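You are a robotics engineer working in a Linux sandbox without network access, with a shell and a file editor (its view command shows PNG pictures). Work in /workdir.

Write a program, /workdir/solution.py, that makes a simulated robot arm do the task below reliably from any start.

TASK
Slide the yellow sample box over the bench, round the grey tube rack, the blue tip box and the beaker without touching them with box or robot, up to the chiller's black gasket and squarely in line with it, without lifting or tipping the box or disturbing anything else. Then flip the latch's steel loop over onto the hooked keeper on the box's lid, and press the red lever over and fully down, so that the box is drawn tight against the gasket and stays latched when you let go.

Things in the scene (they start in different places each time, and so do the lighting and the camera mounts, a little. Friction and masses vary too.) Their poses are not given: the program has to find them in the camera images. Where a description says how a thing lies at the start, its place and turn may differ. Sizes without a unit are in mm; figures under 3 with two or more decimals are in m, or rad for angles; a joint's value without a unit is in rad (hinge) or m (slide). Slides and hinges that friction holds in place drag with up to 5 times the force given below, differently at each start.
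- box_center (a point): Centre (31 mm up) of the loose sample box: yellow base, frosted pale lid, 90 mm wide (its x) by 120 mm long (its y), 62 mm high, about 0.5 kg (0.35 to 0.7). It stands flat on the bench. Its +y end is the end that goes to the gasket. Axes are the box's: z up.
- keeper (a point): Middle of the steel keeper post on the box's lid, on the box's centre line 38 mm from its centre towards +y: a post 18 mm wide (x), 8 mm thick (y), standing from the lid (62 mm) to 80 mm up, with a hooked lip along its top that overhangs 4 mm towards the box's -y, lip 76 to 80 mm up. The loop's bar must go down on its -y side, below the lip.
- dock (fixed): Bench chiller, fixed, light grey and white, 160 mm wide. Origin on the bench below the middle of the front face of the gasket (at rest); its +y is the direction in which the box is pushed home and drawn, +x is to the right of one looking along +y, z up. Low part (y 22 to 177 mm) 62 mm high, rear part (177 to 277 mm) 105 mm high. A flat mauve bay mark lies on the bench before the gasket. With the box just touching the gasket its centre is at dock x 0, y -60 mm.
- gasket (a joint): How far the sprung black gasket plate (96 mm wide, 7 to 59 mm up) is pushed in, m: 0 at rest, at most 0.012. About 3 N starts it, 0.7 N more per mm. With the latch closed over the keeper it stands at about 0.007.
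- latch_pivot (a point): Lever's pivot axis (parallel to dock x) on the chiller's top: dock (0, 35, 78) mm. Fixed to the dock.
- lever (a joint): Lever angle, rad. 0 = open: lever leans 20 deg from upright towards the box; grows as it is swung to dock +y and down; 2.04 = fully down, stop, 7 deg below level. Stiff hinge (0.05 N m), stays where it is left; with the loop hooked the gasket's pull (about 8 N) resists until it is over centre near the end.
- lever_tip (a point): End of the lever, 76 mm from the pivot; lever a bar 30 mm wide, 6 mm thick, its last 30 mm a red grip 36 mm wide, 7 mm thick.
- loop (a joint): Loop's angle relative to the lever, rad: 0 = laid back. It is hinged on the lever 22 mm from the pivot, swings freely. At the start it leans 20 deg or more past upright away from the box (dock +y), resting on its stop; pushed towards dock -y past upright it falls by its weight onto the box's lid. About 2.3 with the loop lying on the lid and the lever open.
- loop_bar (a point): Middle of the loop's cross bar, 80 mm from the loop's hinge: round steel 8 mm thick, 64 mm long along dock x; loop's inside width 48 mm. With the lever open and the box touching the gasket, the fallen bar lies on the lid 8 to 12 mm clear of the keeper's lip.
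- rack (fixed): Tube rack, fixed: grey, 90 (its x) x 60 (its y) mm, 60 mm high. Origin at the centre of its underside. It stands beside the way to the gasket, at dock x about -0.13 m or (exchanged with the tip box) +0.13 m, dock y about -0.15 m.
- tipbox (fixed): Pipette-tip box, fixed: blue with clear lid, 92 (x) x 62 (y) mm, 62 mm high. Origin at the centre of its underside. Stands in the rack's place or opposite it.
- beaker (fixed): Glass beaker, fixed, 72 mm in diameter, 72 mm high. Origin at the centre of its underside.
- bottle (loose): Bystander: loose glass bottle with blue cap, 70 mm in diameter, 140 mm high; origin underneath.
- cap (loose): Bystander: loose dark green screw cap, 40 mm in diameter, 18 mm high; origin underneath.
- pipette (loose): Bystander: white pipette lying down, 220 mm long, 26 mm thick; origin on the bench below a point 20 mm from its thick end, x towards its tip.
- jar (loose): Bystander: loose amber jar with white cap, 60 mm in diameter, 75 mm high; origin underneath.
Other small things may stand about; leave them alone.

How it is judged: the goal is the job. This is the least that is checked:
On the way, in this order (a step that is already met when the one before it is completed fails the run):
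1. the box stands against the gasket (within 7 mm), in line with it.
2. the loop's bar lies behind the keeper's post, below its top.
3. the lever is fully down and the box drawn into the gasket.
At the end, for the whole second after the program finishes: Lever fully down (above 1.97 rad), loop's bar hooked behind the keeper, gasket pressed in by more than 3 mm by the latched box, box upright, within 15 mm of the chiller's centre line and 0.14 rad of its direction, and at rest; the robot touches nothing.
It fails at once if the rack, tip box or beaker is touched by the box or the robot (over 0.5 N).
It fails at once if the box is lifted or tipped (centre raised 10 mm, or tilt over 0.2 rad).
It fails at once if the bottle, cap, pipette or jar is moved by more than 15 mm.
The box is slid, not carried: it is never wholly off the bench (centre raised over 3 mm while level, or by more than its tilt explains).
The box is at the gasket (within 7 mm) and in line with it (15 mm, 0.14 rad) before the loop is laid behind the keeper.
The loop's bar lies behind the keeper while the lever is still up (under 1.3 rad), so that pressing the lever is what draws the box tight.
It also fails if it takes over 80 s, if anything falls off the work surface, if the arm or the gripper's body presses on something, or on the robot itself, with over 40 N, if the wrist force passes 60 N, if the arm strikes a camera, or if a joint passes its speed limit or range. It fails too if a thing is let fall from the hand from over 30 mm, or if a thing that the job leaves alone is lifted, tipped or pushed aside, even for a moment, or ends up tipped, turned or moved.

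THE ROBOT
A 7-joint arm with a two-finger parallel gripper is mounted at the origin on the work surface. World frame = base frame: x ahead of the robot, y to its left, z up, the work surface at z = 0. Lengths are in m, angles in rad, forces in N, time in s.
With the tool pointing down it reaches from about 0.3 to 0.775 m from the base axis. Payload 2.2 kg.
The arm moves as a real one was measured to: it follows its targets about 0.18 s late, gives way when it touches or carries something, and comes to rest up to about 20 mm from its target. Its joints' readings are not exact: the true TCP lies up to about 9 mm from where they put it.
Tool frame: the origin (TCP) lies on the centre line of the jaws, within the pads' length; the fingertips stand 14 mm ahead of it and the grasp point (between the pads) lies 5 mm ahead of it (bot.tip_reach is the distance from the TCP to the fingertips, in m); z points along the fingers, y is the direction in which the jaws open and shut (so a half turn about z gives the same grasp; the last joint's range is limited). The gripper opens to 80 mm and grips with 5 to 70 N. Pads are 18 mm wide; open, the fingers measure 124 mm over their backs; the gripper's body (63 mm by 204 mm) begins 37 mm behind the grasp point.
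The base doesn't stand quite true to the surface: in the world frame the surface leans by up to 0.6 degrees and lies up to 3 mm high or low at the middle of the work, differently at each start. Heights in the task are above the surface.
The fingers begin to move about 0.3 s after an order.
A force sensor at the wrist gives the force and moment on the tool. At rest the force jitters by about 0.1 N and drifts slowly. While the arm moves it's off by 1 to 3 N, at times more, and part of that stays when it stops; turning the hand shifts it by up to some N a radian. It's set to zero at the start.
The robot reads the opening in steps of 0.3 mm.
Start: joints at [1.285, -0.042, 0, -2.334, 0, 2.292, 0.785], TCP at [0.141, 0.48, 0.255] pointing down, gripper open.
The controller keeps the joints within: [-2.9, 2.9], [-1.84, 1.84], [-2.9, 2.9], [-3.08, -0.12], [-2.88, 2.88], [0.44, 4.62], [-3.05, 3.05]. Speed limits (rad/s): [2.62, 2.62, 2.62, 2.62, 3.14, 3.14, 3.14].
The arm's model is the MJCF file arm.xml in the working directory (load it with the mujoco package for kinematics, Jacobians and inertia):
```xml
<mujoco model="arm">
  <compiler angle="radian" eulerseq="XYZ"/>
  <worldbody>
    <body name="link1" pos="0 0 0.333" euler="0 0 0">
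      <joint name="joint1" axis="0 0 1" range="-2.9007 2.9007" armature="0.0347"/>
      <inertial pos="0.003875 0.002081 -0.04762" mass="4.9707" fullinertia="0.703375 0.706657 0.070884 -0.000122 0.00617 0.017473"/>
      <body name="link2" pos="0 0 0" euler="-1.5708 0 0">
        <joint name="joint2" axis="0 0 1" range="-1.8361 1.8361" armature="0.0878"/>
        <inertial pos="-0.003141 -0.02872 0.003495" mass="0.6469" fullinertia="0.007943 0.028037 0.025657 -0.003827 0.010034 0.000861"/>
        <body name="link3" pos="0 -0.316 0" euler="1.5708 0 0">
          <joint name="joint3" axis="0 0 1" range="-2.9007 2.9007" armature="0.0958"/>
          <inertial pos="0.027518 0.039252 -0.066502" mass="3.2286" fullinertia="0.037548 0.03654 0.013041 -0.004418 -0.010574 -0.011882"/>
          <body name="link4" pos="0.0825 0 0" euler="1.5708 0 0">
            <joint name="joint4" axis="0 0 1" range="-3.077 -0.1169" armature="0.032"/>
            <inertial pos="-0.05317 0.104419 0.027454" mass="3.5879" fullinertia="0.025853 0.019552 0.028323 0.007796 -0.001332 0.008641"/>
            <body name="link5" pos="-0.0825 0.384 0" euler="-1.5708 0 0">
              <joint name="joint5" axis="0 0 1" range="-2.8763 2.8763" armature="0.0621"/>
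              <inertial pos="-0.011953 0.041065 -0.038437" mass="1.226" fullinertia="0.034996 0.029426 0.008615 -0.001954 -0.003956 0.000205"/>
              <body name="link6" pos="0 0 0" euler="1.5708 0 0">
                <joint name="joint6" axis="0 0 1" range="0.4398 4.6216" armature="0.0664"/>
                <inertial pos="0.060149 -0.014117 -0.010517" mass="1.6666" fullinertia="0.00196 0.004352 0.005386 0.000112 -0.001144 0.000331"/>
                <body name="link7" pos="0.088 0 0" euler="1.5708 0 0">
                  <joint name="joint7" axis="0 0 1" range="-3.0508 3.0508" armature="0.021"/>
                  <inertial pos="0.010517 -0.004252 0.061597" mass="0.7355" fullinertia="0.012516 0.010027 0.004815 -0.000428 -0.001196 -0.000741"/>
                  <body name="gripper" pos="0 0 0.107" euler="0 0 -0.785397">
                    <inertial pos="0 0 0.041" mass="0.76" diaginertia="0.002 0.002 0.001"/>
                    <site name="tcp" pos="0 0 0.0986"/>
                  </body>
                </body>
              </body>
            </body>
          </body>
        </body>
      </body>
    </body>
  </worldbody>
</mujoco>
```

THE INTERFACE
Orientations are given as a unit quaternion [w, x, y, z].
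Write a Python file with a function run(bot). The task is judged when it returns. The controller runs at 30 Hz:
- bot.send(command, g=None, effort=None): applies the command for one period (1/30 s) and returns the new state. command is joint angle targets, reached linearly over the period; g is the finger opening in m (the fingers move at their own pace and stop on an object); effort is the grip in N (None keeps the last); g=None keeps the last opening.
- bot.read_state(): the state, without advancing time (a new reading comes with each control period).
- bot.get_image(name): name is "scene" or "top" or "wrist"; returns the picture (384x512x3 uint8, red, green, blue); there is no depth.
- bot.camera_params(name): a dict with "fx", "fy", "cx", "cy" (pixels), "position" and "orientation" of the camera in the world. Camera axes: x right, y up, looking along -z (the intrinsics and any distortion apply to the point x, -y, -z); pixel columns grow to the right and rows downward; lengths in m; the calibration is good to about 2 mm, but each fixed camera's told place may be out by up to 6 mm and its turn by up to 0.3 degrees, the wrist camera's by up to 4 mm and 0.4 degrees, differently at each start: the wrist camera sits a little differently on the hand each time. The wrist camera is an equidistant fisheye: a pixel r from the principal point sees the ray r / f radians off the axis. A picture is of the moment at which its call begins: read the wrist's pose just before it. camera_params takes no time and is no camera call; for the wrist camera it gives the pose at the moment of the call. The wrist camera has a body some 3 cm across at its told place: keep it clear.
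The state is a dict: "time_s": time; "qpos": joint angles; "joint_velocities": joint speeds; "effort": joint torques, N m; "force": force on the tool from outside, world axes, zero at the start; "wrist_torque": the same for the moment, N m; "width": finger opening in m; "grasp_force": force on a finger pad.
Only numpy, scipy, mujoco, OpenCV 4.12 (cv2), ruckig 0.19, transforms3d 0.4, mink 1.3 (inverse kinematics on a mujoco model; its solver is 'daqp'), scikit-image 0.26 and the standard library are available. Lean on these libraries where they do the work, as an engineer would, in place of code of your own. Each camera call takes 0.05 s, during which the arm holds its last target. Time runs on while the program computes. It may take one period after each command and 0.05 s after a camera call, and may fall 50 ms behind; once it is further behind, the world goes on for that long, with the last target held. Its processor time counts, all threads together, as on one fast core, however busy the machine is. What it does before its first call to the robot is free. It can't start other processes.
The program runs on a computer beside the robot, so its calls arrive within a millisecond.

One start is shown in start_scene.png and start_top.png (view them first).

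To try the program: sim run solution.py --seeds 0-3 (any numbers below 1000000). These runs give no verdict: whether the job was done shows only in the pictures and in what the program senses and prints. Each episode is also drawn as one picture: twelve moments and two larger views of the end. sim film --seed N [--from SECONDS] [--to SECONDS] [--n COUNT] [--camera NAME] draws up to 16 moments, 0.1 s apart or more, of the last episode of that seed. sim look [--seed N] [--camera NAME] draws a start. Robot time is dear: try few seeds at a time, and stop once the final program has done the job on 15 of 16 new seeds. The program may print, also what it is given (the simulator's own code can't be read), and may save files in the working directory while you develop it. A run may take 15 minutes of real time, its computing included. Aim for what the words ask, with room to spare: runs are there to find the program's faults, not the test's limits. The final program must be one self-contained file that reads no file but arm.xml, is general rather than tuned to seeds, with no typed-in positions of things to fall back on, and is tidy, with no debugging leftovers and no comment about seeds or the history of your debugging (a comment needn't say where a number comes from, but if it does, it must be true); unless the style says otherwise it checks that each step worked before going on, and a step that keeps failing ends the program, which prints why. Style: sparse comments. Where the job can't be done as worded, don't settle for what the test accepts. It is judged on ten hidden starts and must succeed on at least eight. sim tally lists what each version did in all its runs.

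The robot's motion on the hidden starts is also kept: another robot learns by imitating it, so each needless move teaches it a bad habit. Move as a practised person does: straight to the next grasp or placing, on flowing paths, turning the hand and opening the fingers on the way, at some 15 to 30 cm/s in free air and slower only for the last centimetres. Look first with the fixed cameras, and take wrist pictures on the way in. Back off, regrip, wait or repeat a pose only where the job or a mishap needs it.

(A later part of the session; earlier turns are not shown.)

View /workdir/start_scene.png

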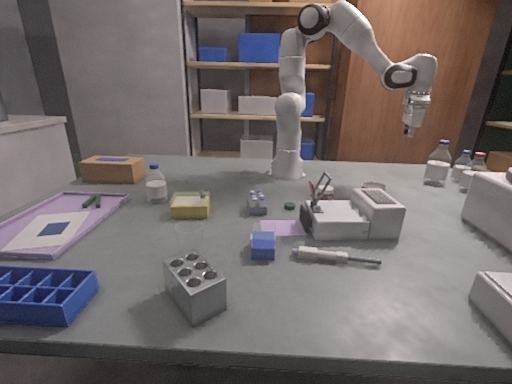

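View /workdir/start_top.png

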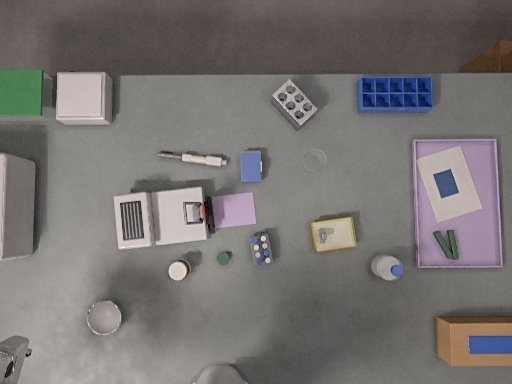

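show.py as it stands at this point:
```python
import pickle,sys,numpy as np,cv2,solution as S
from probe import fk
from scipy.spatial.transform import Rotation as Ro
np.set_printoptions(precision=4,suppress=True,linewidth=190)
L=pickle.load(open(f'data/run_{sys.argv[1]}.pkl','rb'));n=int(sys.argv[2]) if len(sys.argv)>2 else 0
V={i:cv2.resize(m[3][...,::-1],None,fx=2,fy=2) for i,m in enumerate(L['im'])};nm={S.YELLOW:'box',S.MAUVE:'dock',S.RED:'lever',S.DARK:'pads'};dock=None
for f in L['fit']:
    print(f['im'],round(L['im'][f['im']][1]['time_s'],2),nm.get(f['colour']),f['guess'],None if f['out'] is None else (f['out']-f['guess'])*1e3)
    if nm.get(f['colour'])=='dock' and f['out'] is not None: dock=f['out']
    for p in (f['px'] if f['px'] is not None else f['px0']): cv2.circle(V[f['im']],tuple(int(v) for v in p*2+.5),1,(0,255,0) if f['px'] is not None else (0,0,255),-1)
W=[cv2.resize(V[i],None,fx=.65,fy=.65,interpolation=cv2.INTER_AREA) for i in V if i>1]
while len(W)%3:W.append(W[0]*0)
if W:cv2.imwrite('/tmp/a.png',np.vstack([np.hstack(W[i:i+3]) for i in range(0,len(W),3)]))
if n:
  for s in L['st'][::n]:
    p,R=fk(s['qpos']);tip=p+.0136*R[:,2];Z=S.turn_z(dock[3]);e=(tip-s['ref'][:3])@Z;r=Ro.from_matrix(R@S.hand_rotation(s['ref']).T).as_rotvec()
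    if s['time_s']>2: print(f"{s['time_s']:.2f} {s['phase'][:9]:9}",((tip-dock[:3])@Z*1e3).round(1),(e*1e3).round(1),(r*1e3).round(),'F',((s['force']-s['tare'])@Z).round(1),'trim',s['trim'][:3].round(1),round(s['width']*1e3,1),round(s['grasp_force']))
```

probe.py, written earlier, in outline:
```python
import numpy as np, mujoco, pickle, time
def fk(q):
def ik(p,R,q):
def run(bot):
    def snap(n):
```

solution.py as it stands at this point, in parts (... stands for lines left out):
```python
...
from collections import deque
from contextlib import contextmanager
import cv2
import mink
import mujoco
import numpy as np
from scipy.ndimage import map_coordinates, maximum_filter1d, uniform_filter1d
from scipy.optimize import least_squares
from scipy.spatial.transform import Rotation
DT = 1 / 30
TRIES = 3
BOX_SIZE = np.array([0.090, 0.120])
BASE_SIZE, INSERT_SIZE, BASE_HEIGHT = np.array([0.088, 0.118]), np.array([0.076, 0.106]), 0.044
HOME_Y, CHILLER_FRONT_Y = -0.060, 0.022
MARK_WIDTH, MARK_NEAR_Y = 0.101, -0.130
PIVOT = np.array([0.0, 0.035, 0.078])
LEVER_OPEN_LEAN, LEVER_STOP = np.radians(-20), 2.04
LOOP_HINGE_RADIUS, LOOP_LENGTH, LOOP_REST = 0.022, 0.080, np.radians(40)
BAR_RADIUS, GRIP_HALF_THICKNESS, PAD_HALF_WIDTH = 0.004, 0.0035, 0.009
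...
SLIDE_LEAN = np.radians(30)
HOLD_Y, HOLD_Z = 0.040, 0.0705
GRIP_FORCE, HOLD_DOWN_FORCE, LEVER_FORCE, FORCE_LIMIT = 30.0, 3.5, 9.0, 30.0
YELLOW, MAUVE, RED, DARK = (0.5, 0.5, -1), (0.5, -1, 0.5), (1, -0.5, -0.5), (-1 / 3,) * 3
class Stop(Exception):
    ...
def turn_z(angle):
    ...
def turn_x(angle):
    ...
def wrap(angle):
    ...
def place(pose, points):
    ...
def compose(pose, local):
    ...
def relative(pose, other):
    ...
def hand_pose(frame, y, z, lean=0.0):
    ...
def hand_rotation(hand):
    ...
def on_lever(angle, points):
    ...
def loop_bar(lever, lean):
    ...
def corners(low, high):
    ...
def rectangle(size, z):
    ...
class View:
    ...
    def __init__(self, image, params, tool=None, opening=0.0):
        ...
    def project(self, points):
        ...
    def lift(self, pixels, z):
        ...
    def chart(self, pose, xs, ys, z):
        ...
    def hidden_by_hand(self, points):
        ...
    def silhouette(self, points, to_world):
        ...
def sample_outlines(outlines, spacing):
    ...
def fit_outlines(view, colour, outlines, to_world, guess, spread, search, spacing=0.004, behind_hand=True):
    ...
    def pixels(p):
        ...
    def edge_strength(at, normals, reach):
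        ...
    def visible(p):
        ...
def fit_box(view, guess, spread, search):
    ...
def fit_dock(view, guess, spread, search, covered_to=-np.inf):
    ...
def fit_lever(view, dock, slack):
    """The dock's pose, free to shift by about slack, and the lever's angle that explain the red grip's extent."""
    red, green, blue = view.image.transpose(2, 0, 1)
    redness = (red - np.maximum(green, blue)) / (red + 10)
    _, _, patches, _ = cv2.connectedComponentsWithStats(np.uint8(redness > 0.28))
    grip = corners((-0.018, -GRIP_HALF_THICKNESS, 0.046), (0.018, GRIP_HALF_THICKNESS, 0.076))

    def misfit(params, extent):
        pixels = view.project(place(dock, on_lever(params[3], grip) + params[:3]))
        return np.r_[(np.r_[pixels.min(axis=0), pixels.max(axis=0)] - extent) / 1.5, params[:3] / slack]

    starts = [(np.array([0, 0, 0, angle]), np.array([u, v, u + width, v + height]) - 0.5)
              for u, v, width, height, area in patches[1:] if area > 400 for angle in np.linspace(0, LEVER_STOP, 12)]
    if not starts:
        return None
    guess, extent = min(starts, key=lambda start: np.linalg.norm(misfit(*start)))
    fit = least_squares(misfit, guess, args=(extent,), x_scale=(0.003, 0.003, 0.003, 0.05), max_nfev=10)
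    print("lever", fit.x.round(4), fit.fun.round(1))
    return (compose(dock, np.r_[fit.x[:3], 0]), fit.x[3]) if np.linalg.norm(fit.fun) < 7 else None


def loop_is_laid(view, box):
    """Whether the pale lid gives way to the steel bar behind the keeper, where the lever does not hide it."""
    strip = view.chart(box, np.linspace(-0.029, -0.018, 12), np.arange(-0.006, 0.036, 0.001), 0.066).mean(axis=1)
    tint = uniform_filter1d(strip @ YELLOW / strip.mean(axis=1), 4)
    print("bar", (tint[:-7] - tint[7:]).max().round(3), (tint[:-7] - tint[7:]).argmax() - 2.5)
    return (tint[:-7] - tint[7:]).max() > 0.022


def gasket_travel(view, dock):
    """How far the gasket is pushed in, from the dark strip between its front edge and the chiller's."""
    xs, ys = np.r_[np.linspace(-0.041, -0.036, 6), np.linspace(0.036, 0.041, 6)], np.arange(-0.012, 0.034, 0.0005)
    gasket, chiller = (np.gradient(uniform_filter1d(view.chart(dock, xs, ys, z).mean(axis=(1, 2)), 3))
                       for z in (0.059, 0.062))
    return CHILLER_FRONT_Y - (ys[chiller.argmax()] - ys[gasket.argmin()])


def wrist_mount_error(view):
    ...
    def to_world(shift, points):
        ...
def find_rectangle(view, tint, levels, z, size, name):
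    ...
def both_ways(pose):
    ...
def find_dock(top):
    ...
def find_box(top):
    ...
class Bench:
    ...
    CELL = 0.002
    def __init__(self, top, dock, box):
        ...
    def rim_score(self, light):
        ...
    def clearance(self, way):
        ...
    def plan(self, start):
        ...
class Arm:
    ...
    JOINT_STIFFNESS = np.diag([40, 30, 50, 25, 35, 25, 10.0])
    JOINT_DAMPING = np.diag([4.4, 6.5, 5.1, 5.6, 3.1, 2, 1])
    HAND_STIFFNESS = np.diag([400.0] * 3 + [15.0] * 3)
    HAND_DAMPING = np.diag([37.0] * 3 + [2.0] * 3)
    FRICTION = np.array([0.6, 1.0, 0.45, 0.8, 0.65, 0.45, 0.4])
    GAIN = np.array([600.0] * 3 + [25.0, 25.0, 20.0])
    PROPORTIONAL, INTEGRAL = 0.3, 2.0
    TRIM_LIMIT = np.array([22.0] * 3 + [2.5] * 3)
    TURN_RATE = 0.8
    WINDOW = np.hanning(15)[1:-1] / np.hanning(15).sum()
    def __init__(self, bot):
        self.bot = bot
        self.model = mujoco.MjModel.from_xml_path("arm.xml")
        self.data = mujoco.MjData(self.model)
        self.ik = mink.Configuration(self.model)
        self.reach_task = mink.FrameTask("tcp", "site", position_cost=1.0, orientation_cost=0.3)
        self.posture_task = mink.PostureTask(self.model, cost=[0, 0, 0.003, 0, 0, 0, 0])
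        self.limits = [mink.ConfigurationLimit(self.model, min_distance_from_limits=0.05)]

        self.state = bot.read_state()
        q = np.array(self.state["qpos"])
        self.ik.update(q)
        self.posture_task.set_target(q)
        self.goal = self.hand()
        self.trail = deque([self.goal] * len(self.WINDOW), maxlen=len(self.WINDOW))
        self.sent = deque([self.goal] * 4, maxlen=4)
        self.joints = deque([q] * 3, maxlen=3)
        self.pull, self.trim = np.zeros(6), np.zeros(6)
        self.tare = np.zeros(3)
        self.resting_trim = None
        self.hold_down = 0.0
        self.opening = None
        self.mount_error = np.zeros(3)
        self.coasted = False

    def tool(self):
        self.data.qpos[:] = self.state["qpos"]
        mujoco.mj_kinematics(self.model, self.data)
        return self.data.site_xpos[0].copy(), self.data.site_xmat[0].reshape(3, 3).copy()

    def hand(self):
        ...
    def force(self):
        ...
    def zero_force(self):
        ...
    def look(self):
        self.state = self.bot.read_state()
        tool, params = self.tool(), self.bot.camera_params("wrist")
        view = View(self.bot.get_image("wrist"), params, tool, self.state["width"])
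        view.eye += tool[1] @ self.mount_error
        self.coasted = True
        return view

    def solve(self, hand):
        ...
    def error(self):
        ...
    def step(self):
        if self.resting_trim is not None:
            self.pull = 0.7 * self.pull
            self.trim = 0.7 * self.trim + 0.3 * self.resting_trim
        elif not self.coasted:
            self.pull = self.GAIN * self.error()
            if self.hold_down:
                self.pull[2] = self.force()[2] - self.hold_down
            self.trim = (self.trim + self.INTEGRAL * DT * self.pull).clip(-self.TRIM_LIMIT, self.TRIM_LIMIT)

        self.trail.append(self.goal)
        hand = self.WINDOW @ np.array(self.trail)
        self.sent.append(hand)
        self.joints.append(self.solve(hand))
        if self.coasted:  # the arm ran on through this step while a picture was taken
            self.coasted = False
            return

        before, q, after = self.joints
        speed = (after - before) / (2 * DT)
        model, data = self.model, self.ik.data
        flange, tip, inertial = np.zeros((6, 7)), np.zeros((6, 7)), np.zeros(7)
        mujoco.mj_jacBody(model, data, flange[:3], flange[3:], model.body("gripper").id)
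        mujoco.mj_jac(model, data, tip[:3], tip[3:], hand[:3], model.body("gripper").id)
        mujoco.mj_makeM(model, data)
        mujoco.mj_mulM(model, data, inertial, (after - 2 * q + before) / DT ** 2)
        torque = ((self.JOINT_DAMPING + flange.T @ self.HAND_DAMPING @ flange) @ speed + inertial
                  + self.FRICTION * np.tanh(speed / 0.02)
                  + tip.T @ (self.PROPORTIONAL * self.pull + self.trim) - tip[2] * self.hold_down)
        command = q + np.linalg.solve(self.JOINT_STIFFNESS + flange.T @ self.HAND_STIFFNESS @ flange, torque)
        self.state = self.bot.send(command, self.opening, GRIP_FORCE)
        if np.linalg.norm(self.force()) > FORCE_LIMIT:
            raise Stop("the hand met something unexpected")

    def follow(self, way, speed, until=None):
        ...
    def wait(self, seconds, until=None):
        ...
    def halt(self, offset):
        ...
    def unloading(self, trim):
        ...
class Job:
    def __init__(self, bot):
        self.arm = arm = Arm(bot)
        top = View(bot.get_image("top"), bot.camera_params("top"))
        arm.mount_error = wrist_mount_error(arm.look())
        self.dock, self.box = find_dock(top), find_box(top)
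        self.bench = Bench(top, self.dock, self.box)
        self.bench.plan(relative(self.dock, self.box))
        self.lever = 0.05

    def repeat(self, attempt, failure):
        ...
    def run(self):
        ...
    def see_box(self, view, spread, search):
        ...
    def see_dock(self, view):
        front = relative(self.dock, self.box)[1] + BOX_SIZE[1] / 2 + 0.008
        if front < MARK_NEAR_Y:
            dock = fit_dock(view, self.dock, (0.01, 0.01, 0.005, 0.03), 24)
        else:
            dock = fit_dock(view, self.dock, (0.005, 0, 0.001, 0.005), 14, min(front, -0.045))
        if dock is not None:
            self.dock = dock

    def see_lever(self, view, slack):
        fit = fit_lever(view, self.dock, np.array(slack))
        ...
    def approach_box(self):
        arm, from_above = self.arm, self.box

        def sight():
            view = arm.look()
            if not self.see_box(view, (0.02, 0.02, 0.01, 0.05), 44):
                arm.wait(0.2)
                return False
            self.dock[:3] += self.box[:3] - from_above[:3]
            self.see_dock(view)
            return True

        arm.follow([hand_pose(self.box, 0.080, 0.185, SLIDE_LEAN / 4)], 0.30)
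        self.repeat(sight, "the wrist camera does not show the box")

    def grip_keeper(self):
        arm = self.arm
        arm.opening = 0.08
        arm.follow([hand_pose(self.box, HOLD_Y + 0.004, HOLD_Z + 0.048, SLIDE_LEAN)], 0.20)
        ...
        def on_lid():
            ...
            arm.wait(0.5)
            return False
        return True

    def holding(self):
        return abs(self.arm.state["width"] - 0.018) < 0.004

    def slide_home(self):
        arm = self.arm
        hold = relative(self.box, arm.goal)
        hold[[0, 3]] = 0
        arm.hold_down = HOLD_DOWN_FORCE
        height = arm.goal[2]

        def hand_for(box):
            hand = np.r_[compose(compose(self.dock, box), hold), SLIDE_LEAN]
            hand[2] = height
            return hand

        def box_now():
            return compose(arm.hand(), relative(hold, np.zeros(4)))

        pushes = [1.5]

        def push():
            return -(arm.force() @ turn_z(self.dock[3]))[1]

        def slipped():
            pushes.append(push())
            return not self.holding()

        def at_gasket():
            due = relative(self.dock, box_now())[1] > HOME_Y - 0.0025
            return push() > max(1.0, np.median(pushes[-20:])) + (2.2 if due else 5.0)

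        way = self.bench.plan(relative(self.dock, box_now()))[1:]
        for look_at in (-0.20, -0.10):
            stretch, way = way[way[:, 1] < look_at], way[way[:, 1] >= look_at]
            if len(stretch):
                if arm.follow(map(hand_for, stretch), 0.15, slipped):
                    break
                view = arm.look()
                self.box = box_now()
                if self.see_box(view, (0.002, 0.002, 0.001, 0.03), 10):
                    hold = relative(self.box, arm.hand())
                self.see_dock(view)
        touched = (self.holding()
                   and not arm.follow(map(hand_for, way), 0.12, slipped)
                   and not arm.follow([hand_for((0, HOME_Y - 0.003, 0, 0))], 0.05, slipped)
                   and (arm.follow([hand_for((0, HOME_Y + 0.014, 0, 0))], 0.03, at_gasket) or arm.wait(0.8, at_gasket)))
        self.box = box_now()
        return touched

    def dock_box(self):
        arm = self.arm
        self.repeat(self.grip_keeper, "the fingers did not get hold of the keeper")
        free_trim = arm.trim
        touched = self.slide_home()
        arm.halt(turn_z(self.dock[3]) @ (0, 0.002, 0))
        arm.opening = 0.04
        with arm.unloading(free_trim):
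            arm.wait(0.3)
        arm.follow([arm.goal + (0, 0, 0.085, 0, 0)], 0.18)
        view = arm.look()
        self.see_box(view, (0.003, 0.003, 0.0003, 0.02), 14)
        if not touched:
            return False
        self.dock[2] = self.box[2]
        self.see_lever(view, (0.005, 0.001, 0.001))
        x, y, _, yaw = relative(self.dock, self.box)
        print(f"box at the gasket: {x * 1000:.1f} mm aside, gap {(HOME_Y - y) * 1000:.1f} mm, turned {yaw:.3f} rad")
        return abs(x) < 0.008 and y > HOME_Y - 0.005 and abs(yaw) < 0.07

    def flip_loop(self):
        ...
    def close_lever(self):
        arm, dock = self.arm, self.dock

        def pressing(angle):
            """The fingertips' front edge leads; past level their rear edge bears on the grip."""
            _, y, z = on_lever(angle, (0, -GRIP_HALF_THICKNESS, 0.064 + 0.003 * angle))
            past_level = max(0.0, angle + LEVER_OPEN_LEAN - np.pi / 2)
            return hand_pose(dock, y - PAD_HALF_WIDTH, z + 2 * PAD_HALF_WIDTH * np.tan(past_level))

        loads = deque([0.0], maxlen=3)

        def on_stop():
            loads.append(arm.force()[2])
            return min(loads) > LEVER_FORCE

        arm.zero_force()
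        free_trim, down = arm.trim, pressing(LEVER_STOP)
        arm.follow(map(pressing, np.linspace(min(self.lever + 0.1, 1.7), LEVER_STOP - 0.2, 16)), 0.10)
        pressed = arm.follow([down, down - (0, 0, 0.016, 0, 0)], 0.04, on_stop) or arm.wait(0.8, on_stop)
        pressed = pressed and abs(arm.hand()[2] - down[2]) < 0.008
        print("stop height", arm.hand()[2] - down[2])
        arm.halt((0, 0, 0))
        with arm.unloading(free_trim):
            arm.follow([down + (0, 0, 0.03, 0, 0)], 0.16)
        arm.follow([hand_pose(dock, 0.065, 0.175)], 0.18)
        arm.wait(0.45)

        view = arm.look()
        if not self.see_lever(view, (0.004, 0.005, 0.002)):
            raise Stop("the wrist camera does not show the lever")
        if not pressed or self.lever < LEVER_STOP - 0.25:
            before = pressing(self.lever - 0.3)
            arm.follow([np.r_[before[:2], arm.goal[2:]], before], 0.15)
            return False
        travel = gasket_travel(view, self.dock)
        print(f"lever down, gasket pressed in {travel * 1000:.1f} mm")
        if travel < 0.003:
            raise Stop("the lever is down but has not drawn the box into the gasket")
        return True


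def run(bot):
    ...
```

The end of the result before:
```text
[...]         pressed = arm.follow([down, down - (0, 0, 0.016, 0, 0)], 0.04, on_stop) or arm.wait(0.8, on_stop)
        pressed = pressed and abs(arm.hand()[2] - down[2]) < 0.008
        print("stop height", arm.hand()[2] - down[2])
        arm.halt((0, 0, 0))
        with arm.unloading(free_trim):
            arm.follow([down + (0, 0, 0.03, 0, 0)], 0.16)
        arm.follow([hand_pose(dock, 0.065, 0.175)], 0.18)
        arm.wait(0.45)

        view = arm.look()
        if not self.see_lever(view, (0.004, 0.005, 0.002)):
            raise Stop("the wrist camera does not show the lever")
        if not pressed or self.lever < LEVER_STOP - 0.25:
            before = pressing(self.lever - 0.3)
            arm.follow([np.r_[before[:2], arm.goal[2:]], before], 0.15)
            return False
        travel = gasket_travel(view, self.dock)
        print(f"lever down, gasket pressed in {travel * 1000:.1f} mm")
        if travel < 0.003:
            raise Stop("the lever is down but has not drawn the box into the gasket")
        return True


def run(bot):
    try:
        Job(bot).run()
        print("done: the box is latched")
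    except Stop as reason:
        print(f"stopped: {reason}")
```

```bash
cd /workdir; python - <<'E'
import re
s=open('solution.py').read()
def rep(a,b):
    global s
    assert s.count(a)==1,(s.count(a),a); s=s.replace(a,b)
s=re.sub(r' *print\("(bar|lever|stop height)".*\n','',s)
rep('''        self.state = bot.read_state()
        q = np.array''','''        self.mount_error = np.zeros(3)
        self.twist = np.zeros(7)  # true joint angles less their readings
        self.state = bot.read_state()
        q = np.array''')
rep("        self.mount_error = np.zeros(3)\n        self.coasted = False","        self.coasted = False")
rep('self.data.qpos[:] = self.state["qpos"]','self.data.qpos[:] = self.state["qpos"] + self.twist')
rep('''        tool, params = self.tool(), self.bot.camera_params("wrist")
        view = View(self.bot.get_image("wrist"), params, tool, self.state["width"])
        view.eye += tool[1] @ self.mount_error
''','''        (position, rotation), params = self.tool(), self.bot.camera_params("wrist")
        view = View(self.bot.get_image("wrist"), params, (position, rotation), self.state["width"])
        twist = rotation @ turn_z(self.twist[6]) @ rotation.T
        view.eye = position + twist @ (view.eye - position) + rotation @ self.mount_error
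        view.axes = twist @ view.axes
''')
rep('''        self.state = self.bot.send(command, self.opening, GRIP_FORCE)
        if np.linalg.norm(self.force()) > FORCE_LIMIT:
''','''        self.state = self.bot.send(command - self.twist, self.opening, GRIP_FORCE)
        if np.linalg.norm(self.force()) > FORCE_LIMIT:
            self.bot.send(self.state["qpos"])
''')
rep('''        if dock is not None:
            self.dock = dock

''','''        if dock is not None:
            self.dock = dock
        return dock is not None

''')
rep('''            self.dock[:3] += self.box[:3] - from_above[:3]
            self.see_dock(view)
            return True
''','''            self.dock[:3] += self.box[:3] - from_above[:3]
            heading = self.dock[3]
            if self.see_dock(view):
                # Where the cameras differ on the dock's heading, put it down to the last joint's reading.
                turn = np.clip(wrap(heading - self.dock[3]), -0.05, 0.05)
                arm.twist[6] = -turn
                as_read, turned = np.r_[view.tool[0], 0], np.r_[view.tool[0], turn]
                self.box, self.dock = (compose(turned, relative(as_read, pose)) for pose in (self.box, self.dock))
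            return True
''')
a=s.index("    def slide_home(self):");b=s.index("    def dock_box")
s=s[:a]+'''    def slide_home(self):
        """Drag the box by its keeper until the gasket is felt, bearing down lightly to keep it on the bench."""
        arm, height = self.arm, self.arm.goal[2]
        hold = relative(self.box, arm.goal) * (0, 1, 1, 0)
        pushes = deque(maxlen=20)

        def hand_for(box):
            x, y, _, yaw = compose(compose(self.dock, box), hold)
            return np.array([x, y, height, yaw, SLIDE_LEAN])

        def track():
            self.box = compose(arm.hand(), relative(hold, np.zeros(4)))
            return -(arm.force() @ turn_z(self.dock[3]))[1]

        def slipped():
            pushes.append(track())
            return not self.holding()

        def at_gasket():
            extra = track() - max(1.0, np.median(pushes))
            return extra > (2.2 if relative(self.dock, self.box)[1] > HOME_Y - 0.0025 else 5.0)

        arm.hold_down = HOLD_DOWN_FORCE
        way = self.bench.plan(relative(self.dock, self.box))[1:]
        for look_at in (-0.20, -0.10):
            stretch, way = way[way[:, 1] < look_at], way[way[:, 1] >= look_at]
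            if len(stretch) == 0:
                continue
            if arm.follow(map(hand_for, stretch), 0.15, slipped):
                return False
            view = arm.look()
            track()
            if self.see_box(view, (0.002, 0.002, 0.001, 0.03), 10):
                hold = relative(self.box, arm.hand())
            self.see_dock(view)
        for stretch, speed in ((way, 0.12), ([(0, HOME_Y - 0.003, 0, 0)], 0.05)):
            if arm.follow(map(hand_for, stretch), speed, slipped):
                return False
        return arm.follow([hand_for((0, HOME_Y + 0.014, 0, 0))], 0.03, at_gasket) or arm.wait(0.8, at_gasket)

'''+s[b:]
rep("abs(arm.hand()[2] - down[2]) < 0.008","abs(arm.hand()[2] - down[2]) < 0.011")
rep('''        self.bench.plan(relative(self.dock, self.box))
        self.lever = 0.05
''','''        self.bench.plan(relative(self.dock, self.box))  # stop before moving if the way is blocked
        self.lever = 0.0
''')
rep('''        self.see_box(view, (0.003, 0.003, 0.0003, 0.02), 14)
        if not touched:
            return False
        self.dock[2] = self.box[2]
''','''        self.see_box(view, (0.003, 0.003, 0.0003, 0.02), 14)
        if not touched:
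            return False
        self.dock[2] = self.box[2]
''')
open('solution.py','w').write(s)
h=open('hook.py').read()
h=h.replace("_run=run\n",'''_fl,_ll=fit_lever,loop_is_laid
def fit_lever(v,d,s):
    r=_fl(v,d,s); print('  [lever]',None if r is None else ((relative(d,r[0])[:3]*1e3).round(1),round(r[1],3))); return r
def loop_is_laid(view,box):
    strip = view.chart(box, np.linspace(-0.029, -0.018, 12), np.arange(-0.006, 0.036, 0.001), 0.066).mean(axis=1)
    t = uniform_filter1d(strip @ YELLOW / strip.mean(axis=1), 4); t=t[:-7]-t[7:]; print('  [bar]',t.max().round(3),t.argmax()-2.5); return _ll(view,box)
_run=run
''')
open('hook.py','w').write(h)
E
cat > reach.py <<'E'
import numpy as np,solution as S,localsim
np.set_printoptions(precision=2,suppress=True)
for dock in ([.66,.27,0,-.1],[.66,.27,0,.12],[.53,-.05,0,.12],[.53,-.05,0,-.12],[.53,.27,0,.12]):
  for by in (-.3,.3):
    dock=np.array(dock);box=S.compose(dock,(-.125,-.39,0,by));b=localsim.Bot();a=S.Arm(b);hp=S.hand_pose;Ln=S.SLIDE_LEAN
    a.follow([hp(box,.08,.185,Ln/4)],.3);a.follow([hp(box,.04,.07,Ln),hp(dock,-.25,.07,Ln),hp(dock,-.02,.07,Ln),hp(dock,-.02,.16,Ln),hp(dock,.06,.2),hp(dock,.1,.19),hp(dock,.1,.16),hp(dock,-.02,.16),hp(dock,.1,.07)],.16);a.wait(.5)
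    Q=np.array([r['qpos'] for _,r in b.log]);V=np.array([r['joint_velocities'] for _,r in b.log]);print(dock,by,Q.min(0),Q.max(0),abs(V).max(0).max().round(2))
E
python reach.py; cat solution.py hook.py > dev.py; sim run dev.py --seeds 5-8 | grep -v drawn
```

```text
[ 0.66  0.27  0.   -0.1 ] -0.3 [-0.25 -0.3  -0.18 -2.71 -0.02  1.99 -1.46] [ 1.29  1.    0.04 -1.15  0.96  2.58  0.79] 1.2
[ 0.66  0.27  0.   -0.1 ] 0.3 [-0.24 -0.34 -0.21 -2.75 -0.02  1.99 -1.71] [ 1.29  1.    0.03 -1.15  0.81  2.47  0.79] 1.17
[0.66 0.27 0.   0.12] -0.3 [-0.3  -0.25 -0.16 -2.65 -0.01  2.05 -1.42] [ 1.29  0.92  0.05 -1.3   0.7   2.47  0.79] 0.95
[0.66 0.27 0.   0.12] 0.3 [-0.28 -0.29 -0.19 -2.69 -0.01  2.05 -1.74] [ 1.29  0.92  0.02 -1.3   0.7   2.44  0.79] 1.18
[ 0.53 -0.05  0.    0.12] -0.3 [-0.85 -0.66 -0.26 -2.97 -0.12  1.94 -1.71] [ 1.29  0.78  0.04 -1.55  0.61  2.69  0.79] 1.17
[ 0.53 -0.05  0.    0.12] 0.3 [-0.8  -0.74 -0.29 -3.02 -0.15  1.81 -2.09] [ 1.29  0.79  0.04 -1.51  0.61  2.69  0.79] 1.3
[ 0.53 -0.05  0.   -0.12] -0.3 [-0.91 -0.96 -0.75 -3.02 -0.67  2.13 -1.7 ] [ 1.29  0.61  0.05 -1.87  0.75  2.65  0.79] 4.41
[ 0.53 -0.05  0.   -0.12] 0.3 [-0.86 -1.37 -1.03 -3.03 -0.98  1.76 -2.04] [ 1.29  0.61  0.05 -1.86  0.75  2.65  0.79] 5.86
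[0.53 0.27 0.   0.12] -0.3 [-0.29 -0.39 -0.21 -2.8  -0.04  2.28 -1.64] [ 1.29  0.61  0.05 -1.88  0.91  2.5   0.79] 1.35
[0.53 0.27 0.   0.12] 0.3 [-0.29 -0.46 -0.25 -2.86 -0.05  2.22 -1.89] [ 1.29  0.61  0.05 -1.88  0.91  2.5   0.79] 1.36
seed 5: ran (15.5 s, 0.12 s of it while the program computed)
  peaks (forces smoothed over 0.04 s; joint_speed as a share of its limit): {'wrist_N': 15.14, 'joint_speed': 0.36}
  printed:
      [lever] (array([-2.5, -0.6, -0.7]), np.float64(0.074))
    box at the gasket: 5.1 mm aside, gap -2.2 mm, turned -0.001 rad
      [bar] 0.075 12.5
      [lever] (array([1.7, 2.5, 0.5]), np.float64(0.061))
      [lever] (array([ 2.4,  1.9, -0. ]), np.float64(2.037))
    lever down, gasket pressed in 6.0 mm
    done: the box is latched
    log 3cf5c8
seed 6: ran (14.79 s, 0.14 s of it while the program computed)
  peaks (forces smoothed over 0.04 s; joint_speed as a share of its limit): {'wrist_N': 13.71, 'joint_speed': 0.41}
  printed:
      [lever] (array([ 0.4,  0.3, -1.9]), np.float64(0.119))
    box at the gasket: -1.0 mm aside, gap 0.3 mm, turned 0.010 rad
      [bar] 0.068 15.5
      [lever] (array([ 1.2, -0.9, -0.3]), np.float64(0.144))
      [lever] (array([ 0.7,  5.8, -0.1]), np.float64(2.002))
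    lever down, gasket pressed in 5.5 mm
    done: the box is latched
    log 8aabef
seed 7: ran (14.62 s, 0.1 s of it while the program computed)
  peaks (forces smoothed over 0.04 s; joint_speed as a share of its limit): {'wrist_N': 13.63, 'joint_speed': 0.42}
  printed:
      [lever] (array([-3.3, -1.6, -1.5]), np.float64(0.062))
    box at the gasket: 3.9 mm aside, gap -1.6 mm, turned -0.002 rad
      [bar] 0.028 14.5
      [lever] (array([ 1.7,  1.4, -0.7]), np.float64(0.073))
      [lever] (array([ 1.5,  5.4, -0.1]), np.float64(1.992))
    lever down, gasket pressed in 6.0 mm
    done: the box is latched
    log 1acbcc
seed 8: ran (14.92 s, 0.14 s of it while the program computed)
  peaks (forces smoothed over 0.04 s; joint_speed as a share of its limit): {'wrist_N': 14.42, 'joint_speed': 0.39}
  printed:
      [lever] (array([-2.2, -2.1, -1.4]), np.float64(0.092))
    box at the gasket: 4.8 mm aside, gap -1.4 mm, turned 0.006 rad
      [bar] 0.104 13.5
      [lever] (array([ 2.1,  0.2, -0.7]), np.float64(0.107))
      [lever] (array([ 1.2,  6.2, -0.1]), np.float64(2.001))
    lever down, gasket pressed in 6.0 mm
    done: the box is latched
    log 01f370
4 run
```

```bash
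cd /workdir; python show.py 3cf5c8 2 | awk '!/^[0-9]+\.[0-9]+ / || ($1>6.9 && $1<7.7)'; python show.py 01f370 2 | awk '!/^[0-9]+\.[0-9]+ / || ($1>6.4 && $1<7.3)'; python show.py 1acbcc 2 | awk '!/^[0-9]+\.[0-9]+ / || ($1>6.2 && $1<7.1)'
cat > t4.py <<'E'
import pickle,numpy as np,cv2,glob
A=[];B=[]
for k in '141baf 253bff 33b2a2 9cae75 101081 3cf5c8 8aabef 1acbcc 01f370'.split():
    R=pickle.load(open(f'data/run_{k}.pkl','rb'));A.append(cv2.resize(R['im'][7][3][140:320,200:400,::-1],None,fx=2,fy=2,interpolation=cv2.INTER_CUBIC));B.append(cv2.resize(R['im'][6][3][190:300,170:390,::-1],(400,200),interpolation=cv2.INTER_CUBIC))
A.append(A[0]*0);B.append(A[-1][:200])
cv2.imwrite('/tmp/a.png',np.vstack([np.hstack(A[:5]),np.hstack(A[5:]),np.hstack(B[:5]),np.hstack(B[5:])]))
E
python t4.py
```

View /tmp/a.png

```text
1 0.05 pads [0. 0. 0.] [-3.1357 -0.6369 -2.1402]
0 0.0 dock [ 0.5966  0.0514  0.     -0.0152] [-0.561  -3.991   0.      1.6305]
2 2.82 box [ 0.4747 -0.307   0.     -0.2468] [  1.8456 -16.0224  -3.0761 -34.6938]
2 2.82 dock [ 0.5978  0.0314 -0.0031 -0.0135] [ 10.9574   3.0892  11.0826 -30.944 ]
3 3.53 box [ 0.482  -0.3222 -0.0031 -0.2505] [-4.3644  1.6549  0.6791  7.156 ]
4 5.95 box [ 0.5825 -0.2048 -0.001  -0.0427] [ 0.6963  2.2786  0.436  -8.1681]
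4 5.95 dock [ 0.6031  0.0392  0.008  -0.0135] [-0.716  -1.3047 -6.8269 -2.7892]
5 6.6 box [ 0.602  -0.1093  0.0002 -0.0133] [ 0.2191 -0.0297  0.0923  3.1863]
5 6.6 dock [ 0.6024  0.0379  0.0012 -0.0163] [ 0.2943  0.      0.5619 -0.5075]
6 8.38 box [ 0.6036 -0.0211  0.0012 -0.0126] [ 0.6565  0.6745  0.1115 -4.7743]
6.92 slide_hom [  0.2 -66.3  68.9] [ 1.3 -0.4  2.6] [  3.  15. -24.] F [-0.1 -2.1  4. ] trim [-0.2  1.3  3.5] 17.6 30
6.98 slide_hom [  0.2 -58.7  69. ] [ 1.2 -1.2  2.6] [  3.  15. -25.] F [-0.2 -2.2  4.1] trim [-0.3  1.3  3.5] 17.6 30
7.05 slide_hom [  0.1 -51.1  69.1] [ 1.2 -1.4  2.7] [  3.  15. -25.] F [ 0.  -2.1  4.6] trim [-0.4  1.5  3.6] 17.6 30
7.12 slide_hom [  0.1 -43.6  69.1] [ 1.1 -1.1  2.8] [  4.  15. -25.] F [-0.6 -2.5  4.4] trim [-0.5  1.6  3.7] 17.6 30
7.18 slide_hom [  0.1 -36.8  69.2] [ 1.1 -0.3  2.8] [  5.  15. -25.] F [-0.9 -1.4  4.7] trim [-0.6  1.6  3.9] 17.6 30
7.25 slide_hom [  0.2 -31.2  69.3] [1.2 0.7 2.9] [  6.  15. -24.] F [-0.1 -2.   5.1] trim [-0.7  1.6  4. ] 17.6 30
7.32 slide_hom [  0.4 -26.9  69.3] [1.5 1.5 2.9] [  6.  15. -23.] F [-0.4 -1.5  5. ] trim [-0.8  1.6  4.2] 17.6 30
7.38 slide_hom [  0.7 -23.9  69.3] [1.7 1.8 3. ] [  7.  14. -22.] F [ 0.1 -2.   4.3] trim [-0.9  1.4  4.4] 17.6 30
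7.45 slide_hom [  0.8 -21.8  69.4] [1.8 1.5 3. ] [  7.  14. -21.] F [-0.3 -2.2  4.9] trim [-1.1  1.3  4.5] 17.6 30
7.52 slide_hom [  0.8 -21.4  69.4] [ 1.8 -0.1  3. ] [  6.  14. -21.] F [-0.9 -3.4  5.1] trim [-1.2  1.2  4.8] 17.6 30
7.58 slide_hom [  0.8 -21.4  69.4] [ 1.8 -2.1  3. ] [  5.  14. -22.] F [-0.8 -4.   4.6] trim [-1.4  1.3  5. ] 17.6 30
7.65 dock_box  [  0.8 -21.3  69.4] [ 1.8 -4.   3. ] [  4.  14. -23.] F [-0.9 -5.   4.7] trim [-1.   0.8  4.4] 17.6 30
1 0.05 pads [0. 0. 0.] [0.2808 1.9071 0.8996]
0 0.0 dock [0.5628 0.1394 0.     0.0777] [ 1.196  -4.9029  0.     -6.3509]
2 2.64 box [ 0.515  -0.2261  0.      0.0173] [  2.0629 -11.7562   1.4294 -53.4457]
2 2.64 dock [0.566  0.1228 0.0014 0.0714] [ 12.1066   3.2207   5.8413 -28.225 ]
3 3.36 box [ 0.5217 -0.2364  0.0014 -0.0079] [-3.8087  0.8351 -2.1171 11.3864]
4 5.71 box [ 0.5857 -0.1165 -0.0005  0.0654] [ 0.5344  2.7381  0.502  -5.0753]
4 5.71 dock [0.5725 0.129  0.0073 0.0714] [-1.8299  0.4121 -7.3694 -5.5702]
5 6.39 box [ 0.5811 -0.0139 -0.      0.0679] [ 0.121  -0.1295 -0.0248  0.3491]
5 6.39 dock [ 0.5707  0.1294 -0.0001  0.0658] [-0.2684  0.      0.8887 -0.8625]
6 8.04 box [ 0.5758  0.0704 -0.      0.0702] [ 1.1592 -1.3756  0.1102  0.6327]
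6.47 slide_hom [  0.3 -93.8  69.2] [0.9 2.6 0.2] [  2.  14. -22.] F [ 0.  -1.7  4.4] trim [-0.6  1.5  2.9] 17.6 30
6.54 slide_hom [  0.2 -84.7  69.2] [0.7 1.8 0.2] [  1.  14. -21.] F [ 0.  -2.3  3.2] trim [-0.7  1.3  3. ] 17.6 30
6.61 slide_hom [  0.1 -76.2  69.2] [0.7 0.7 0.2] [  1.  15. -22.] F [ 0.4 -1.3  4.1] trim [-0.8  1.2  3. ] 17.6 30
6.67 slide_hom [  0.2 -68.2  69.2] [ 0.8 -0.4  0.2] [  1.  14. -23.] F [-0.  -1.4  4.1] trim [-0.8  1.1  3.1] 17.6 30
6.74 slide_hom [  0.2 -60.3  69.2] [ 0.9 -1.1  0.2] [  1.  14. -24.] F [ 0.4 -1.4  4. ] trim [-0.9  1.2  3.1] 17.6 30
6.81 slide_hom [  0.1 -52.5  69.2] [ 1.  -1.2  0.2] [  2.  14. -24.] F [-0.6 -1.9  4. ] trim [-1.   1.3  3.2] 17.6 30
6.88 slide_hom [  0.2 -45.   69.2] [ 1.1 -0.7  0.2] [  3.  14. -24.] F [-0.5 -2.2  4.4] trim [-1.   1.3  3.3] 17.6 30
6.94 slide_hom [  0.3 -38.3  69.2] [1.3 0.1 0.2] [  4.  14. -23.] F [-0.2 -1.1  4.1] trim [-1.1  1.4  3.4] 17.6 30
7.01 slide_hom [  0.4 -32.6  69.2] [1.4 1.1 0.2] [  4.  14. -23.] F [ 0.3 -0.8  3.3] trim [-1.3  1.3  3.4] 17.6 30
7.08 slide_hom [  0.4 -28.3  69.3] [1.4 1.9 0.2] [  4.  15. -22.] F [ 0.4 -1.   2.8] trim [-1.4  1.2  3.4] 17.6 30
7.14 slide_hom [  0.4 -25.1  69.3] [1.4 2.1 0.2] [  4.  14. -20.] F [ 0.1 -1.2  3.6] trim [-1.5  1.1  3.4] 17.6 30
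7.21 slide_hom [  0.4 -23.   69.2] [1.4 1.8 0.2] [  4.  14. -19.] F [-0.3 -1.5  3.9] trim [-1.6  0.9  3.4] 17.6 30
7.28 slide_hom [  0.4 -21.9  69.2] [1.4 0.7 0.2] [  4.  14. -19.] F [-2.1 -4.2  6.8] trim [-1.7  0.8  3.5] 17.6 30
1 0.05 pads [0. 0. 0.] [-0.5777  1.1799  0.3981]
0 0.0 dock [ 0.5734  0.2375  0.     -0.0144] [ 0.7834 -7.6271  0.     -3.9244]
2 2.13 box [ 0.4615 -0.0976  0.      0.1409] [  8.0244  -7.0551   1.1458 -45.285 ]
2 2.13 dock [ 0.5822  0.2228  0.0011 -0.0183] [  4.4915   0.6198  14.9225 -33.4278]
3 2.85 box [ 0.4748 -0.1024  0.0011  0.129 ] [-4.151  -2.3544  0.6117 14.8517]
4 5.2 box [ 0.5711 -0.0212  0.0046 -0.0085] [ 0.9294  1.7128 -0.4472 -8.548 ]
4 5.2 dock [ 0.581   0.2294  0.0161 -0.0183] [  0.6294  -6.2705 -11.3102   0.5671]
5 5.85 box [ 0.5789  0.0746  0.0052 -0.0174] [ 0.062  -0.0244 -0.0009 -0.1822]
5 5.85 dock [ 0.5816  0.2232  0.0048 -0.0178] [ 0.9719  0.      1.1566 -1.5484]
6 7.6 box [ 0.5809  0.1641  0.0062 -0.0175] [ 1.0928 -0.89    0.0566 -3.7975]
6.23 slide_hom [ -0.3 -59.2  70.8] [ 1.3 -0.8  4.5] [  4.  14. -30.] F [-0.4 -1.1  4.5] trim [0.1 1.1 4.4] 17.6 30
6.30 slide_hom [ -0.3 -51.2  70.9] [ 1.2 -0.6  4.6] [  4.  14. -30.] F [-0.5 -1.6  4.4] trim [-0.   1.2  4.6] 17.6 30
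6.37 slide_hom [ -0.4 -43.5  71. ] [ 1.  -0.   4.7] [  5.  14. -30.] F [ 0.3 -0.9  3.9] trim [-0.1  1.2  4.7] 17.6 30
6.43 slide_hom [ -0.6 -36.7  71.1] [0.7 0.9 4.7] [  6.  15. -29.] F [ 0.6 -0.6  4.3] trim [-0.2  1.2  4.7] 17.6 30
6.50 slide_hom [ -0.9 -31.3  71.1] [0.4 1.6 4.8] [  6.  15. -28.] F [ 0.1 -0.7  4.4] trim [-0.2  1.1  4.8] 17.6 30
6.57 slide_hom [ -1.3 -27.3  71.2] [0.  2.  4.8] [  6.  15. -28.] F [ 0.2 -0.8  3.8] trim [-0.2  1.   4.9] 17.6 30
6.63 slide_hom [ -1.6 -24.6  71.2] [-0.3  1.8  4.9] [  5.  16. -27.] F [ 0.7 -1.1  4.2] trim [-0.2  0.8  5. ] 17.6 30
6.70 slide_hom [ -1.8 -22.7  71.3] [-0.5  1.2  4.9] [  5.  16. -27.] F [ 0.2 -1.2  3.5] trim [-0.2  0.7  5. ] 17.6 30
6.77 slide_hom [ -1.9 -21.3  71.3] [-0.6  0.5  4.9] [  5.  16. -27.] F [ 0.2 -1.4  3.3] trim [-0.2  0.6  5. ] 17.6 30
6.83 slide_hom [ -1.9 -20.8  71.2] [-0.6 -1.1  4.9] [  3.  16. -27.] F [-2.8 -4.   7.2] trim [-0.1  0.6  5.1] 17.6 30
6.90 dock_box  [ -1.8 -20.7  71.3] [-0.5 -3.   4.9] [  2.  16. -28.] F [-2.8 -4.7  6.9] trim [ 0.3 -0.1  4. ] 17.6 30
6.97 dock_box  [ -1.6 -20.9  71.4] [-0.3 -4.2  5. ] [  2.  16. -29.] F [-2. -2.  3.] trim [ 0.5 -0.4  3.5] 17.6 30
7.03 dock_box  [ -1.5 -21.1  71.4] [-0.1 -4.2  4.6] [  1.  16. -29.] F [-1.8 -1.9  1.2] trim [ 0.6 -0.6  3.2] 17.6 30
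```

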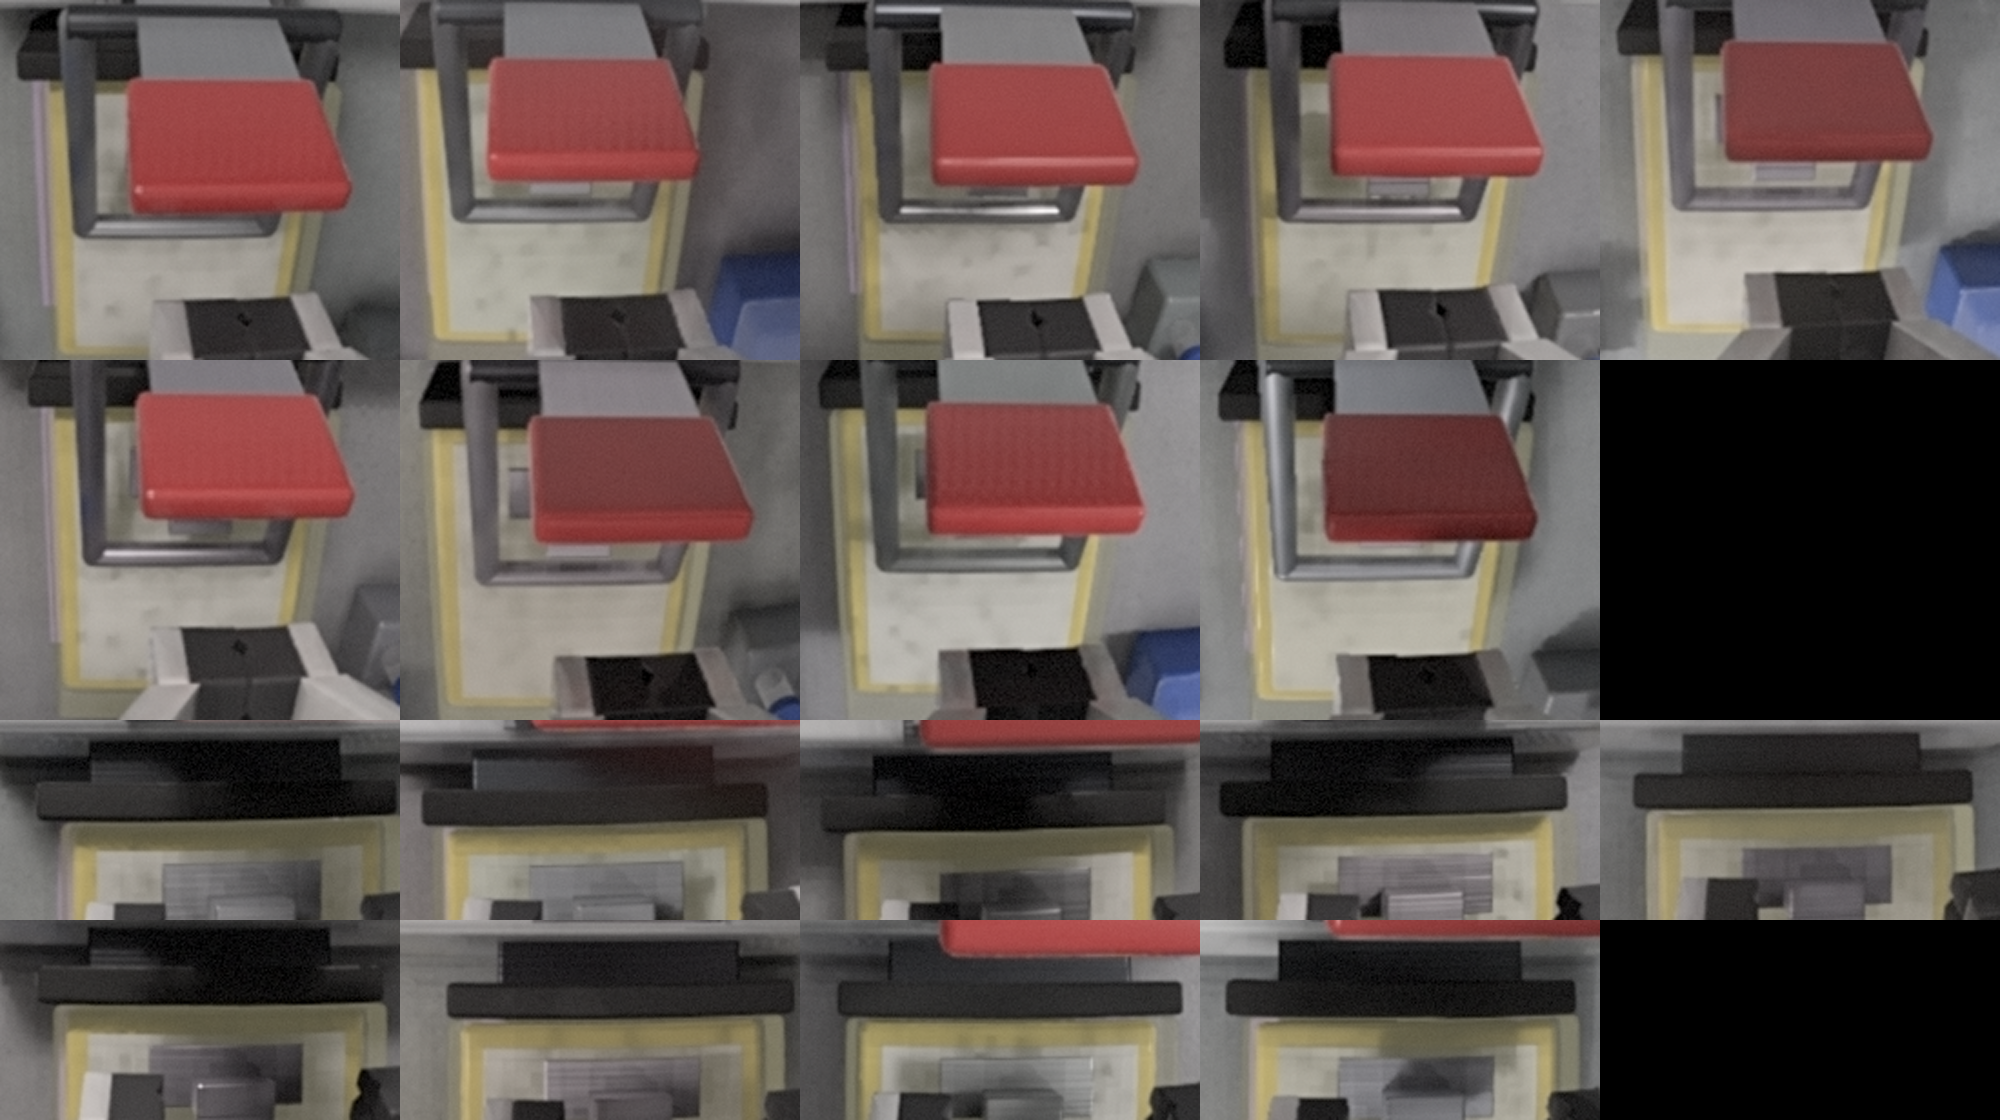

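```bash
cd /workdir; python - <<'E'
s=open('solution.py').read()
def rep(a,b):
    global s
    assert s.count(a)==1,(s.count(a),a); s=s.replace(a,b)
a=s.index("def loop_is_laid");b=s.index("def gasket_travel")
s=s[:a]+'''def loop_is_laid(view, box):
    """Whether the bar's sharp dark edge crosses the lid behind the keeper, where the lever does not hide it."""
    light = view.chart(box, np.linspace(-0.029, -0.021, 9), np.arange(-0.004, 0.032, 0.001), 0.066).mean(axis=(1, 2))
    return (1 - light[4:] / light[:-4]).max() > 0.22


'''+s[b:]
rep('''        arm.follow([hand_pose(self.box, 0.080, 0.185, SLIDE_LEAN / 4)], 0.30)
''','''        way = np.linspace(arm.goal, hand_pose(self.box, 0.080, 0.185, SLIDE_LEAN / 4), 20)
        way[:, :2] *= np.maximum(1, CLOSEST_TO_BASE / np.linalg.norm(way[:, :2], axis=1, keepdims=True))
        arm.follow(way, 0.30)
''')
rep("TRIES = 3\n","TRIES = 3\nCLOSEST_TO_BASE = 0.35\n")
rep('''        self.see_lever(view, (0.005, 0.001, 0.001))
''','''        if not self.see_lever(view, (0.005, 0.0015, 0.002)):
            arm.wait(0.5)
            if not self.see_lever(arm.look(), (0.008, 0.004, 0.004)):
                raise Stop("the wrist camera does not show the lever")
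''')
rep("        self.lever = 0.0\n","        self.lever = None\n")
rep("np.linalg.norm(fit.fun) < 7","np.linalg.norm(fit.fun) < 8")
rep("return abs(x) < 0.008 and","return abs(x) < 0.010 and")
open('solution.py','w').write(s)
h=open('hook.py').read()
a=h.index("    strip = view");b=h.index("_run=run")
h=h[:a]+'''    l = view.chart(box, np.linspace(-0.029, -0.021, 9), np.arange(-0.004, 0.032, 0.001), 0.066).mean(axis=(1, 2)); t=1-l[4:]/l[:-4]; print('  [bar]',t.max().round(3),t.argmax()); return _ll(view,box)
'''+h[b:]
open('hook.py','w').write(h)
E
cat > t5.py <<'E'
import pickle,numpy as np,solution as S
from probe import fk
for k in '141baf 253bff 33b2a2 9cae75 101081 3cf5c8 8aabef 1acbcc 01f370'.split():
    R=pickle.load(open(f'data/run_{k}.pkl','rb'));n,s,c,im=R['im'][7];v=S.View(im,c,fk(s['qpos']),s['width']);v.eye+=v.tool[1]@R['fit'][0]['out'];b=[f['out'] for f in R['fit'] if f['colour']==S.YELLOW and f['im']==6][-1]
    if k=='141baf':b[2]+=.007
    o=[]
    for dx in (-.004,0,.004):
      for y0 in (0,-.03):
        l=v.chart(b,np.linspace(-0.029,-0.021,9)+dx,np.arange(-0.004,0.032,0.001)+y0,0.066).mean(axis=(1,2));t=1-l[4:]/l[:-4];o.append(round(float(t.max()),2))
    print(k,o)
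E
python t5.py; python reach.py | cut -c1-28,115-
cat > faults.py <<'E'
_g,_f,_c=Job.grip_keeper,Job.flip_loop,Job.close_lever;_n={'g':0,'f':0,'c':0}
def _grip(s):
    global HOLD_Z
    _n['g']+=1;keep=HOLD_Z
    if _n['g']==1: HOLD_Z=.092
    r=_g(s);HOLD_Z=keep;return r
def _flip(s):
    global LOOP_LENGTH
    _n['f']+=1
    if _n['f']==1: LOOP_LENGTH=.108
    r=_f(s);LOOP_LENGTH=.08;return r
def _close(s):
    _n['c']+=1;a=s.arm;fo=a.follow;k=[0]
    def cut(way,*r):
        k[0]+=1
        if k[0]==1: return fo(list(way)[:8],*r)
        if k[0]==2: return True
        if k[0]==3: return fo([a.goal+(0,-.015,.03,0,0)],*r)
        return fo(way,*r)
    if _n['c']==1: a.follow=cut
    r=_c(s);a.follow=fo;return r
Job.grip_keeper,Job.flip_loop,Job.close_lever=_grip,_flip,_close
E
cat solution.py faults.py hook.py > dev_faults.py; sim run dev_faults.py --seeds 9
```

```text
141baf [0.37, 0.02, 0.49, 0.03, 0.5, 0.04]
253bff [0.31, 0.01, 0.37, 0.03, 0.46, 0.04]
33b2a2 [0.41, 0.02, 0.52, 0.01, 0.53, 0.03]
9cae75 [0.43, -0.0, 0.51, 0.01, 0.56, 0.01]
101081 [0.3, 0.04, 0.34, 0.04, 0.33, 0.03]
3cf5c8 [0.42, 0.02, 0.5, 0.02, 0.53, 0.02]
8aabef [0.23, 0.01, 0.28, 0.01, 0.4, 0.02]
1acbcc [0.46, 0.02, 0.43, 0.04, 0.42, 0.04]
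01f370 [0.28, 0.02, 0.44, 0.03, 0.43, 0.03]
[ 0.66  0.27  0.   -0.1 ] -0.79] 1.2
[ 0.66  0.27  0.   -0.1 ] 0.79] 1.17
[0.66 0.27 0.   0.12] -0.3 [ 0.95
[0.66 0.27 0.   0.12] 0.3 [-1.18
[ 0.53 -0.05  0.    0.12] -0.79] 1.17
[ 0.53 -0.05  0.    0.12] 0.79] 1.3
[ 0.53 -0.05  0.   -0.12] -0.79] 4.41
[ 0.53 -0.05  0.   -0.12] 0.79] 5.86
[0.53 0.27 0.   0.12] -0.3 [ 1.35
[0.53 0.27 0.   0.12] 0.3 [-1.36
seed 9: ran (22.65 s, 0.13 s of it while the program computed)
  peaks (forces smoothed over 0.04 s; joint_speed as a share of its limit): {'wrist_N': 16.47, 'joint_speed': 0.36}
  printed:
    the fingers did not get hold of the keeper
      [lever] (array([-0.5,  0.1, -2.1]), np.float64(0.108))
    box at the gasket: 2.8 mm aside, gap 0.4 mm, turned 0.003 rad
      [bar] 0.054 14
      [bar] 0.044 13
    the loop does not lie behind the keeper
      [bar] 0.375 23
      [lever] (array([ 1.2, -0.4,  0. ]), np.float64(0.12))
      [lever] (array([ 0.1, -5.8, -1.7]), np.float64(0.566))
    the latch did not close on the box
      [lever] (array([ 1.3,  9.6, -0.2]), np.float64(2.047))
    lever down, gasket pressed in 5.0 mm
    done: the box is latched
    log 6f87e8
seed 9 drawn, picture: /workdir/pics/film_26_9.png
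1 run
```

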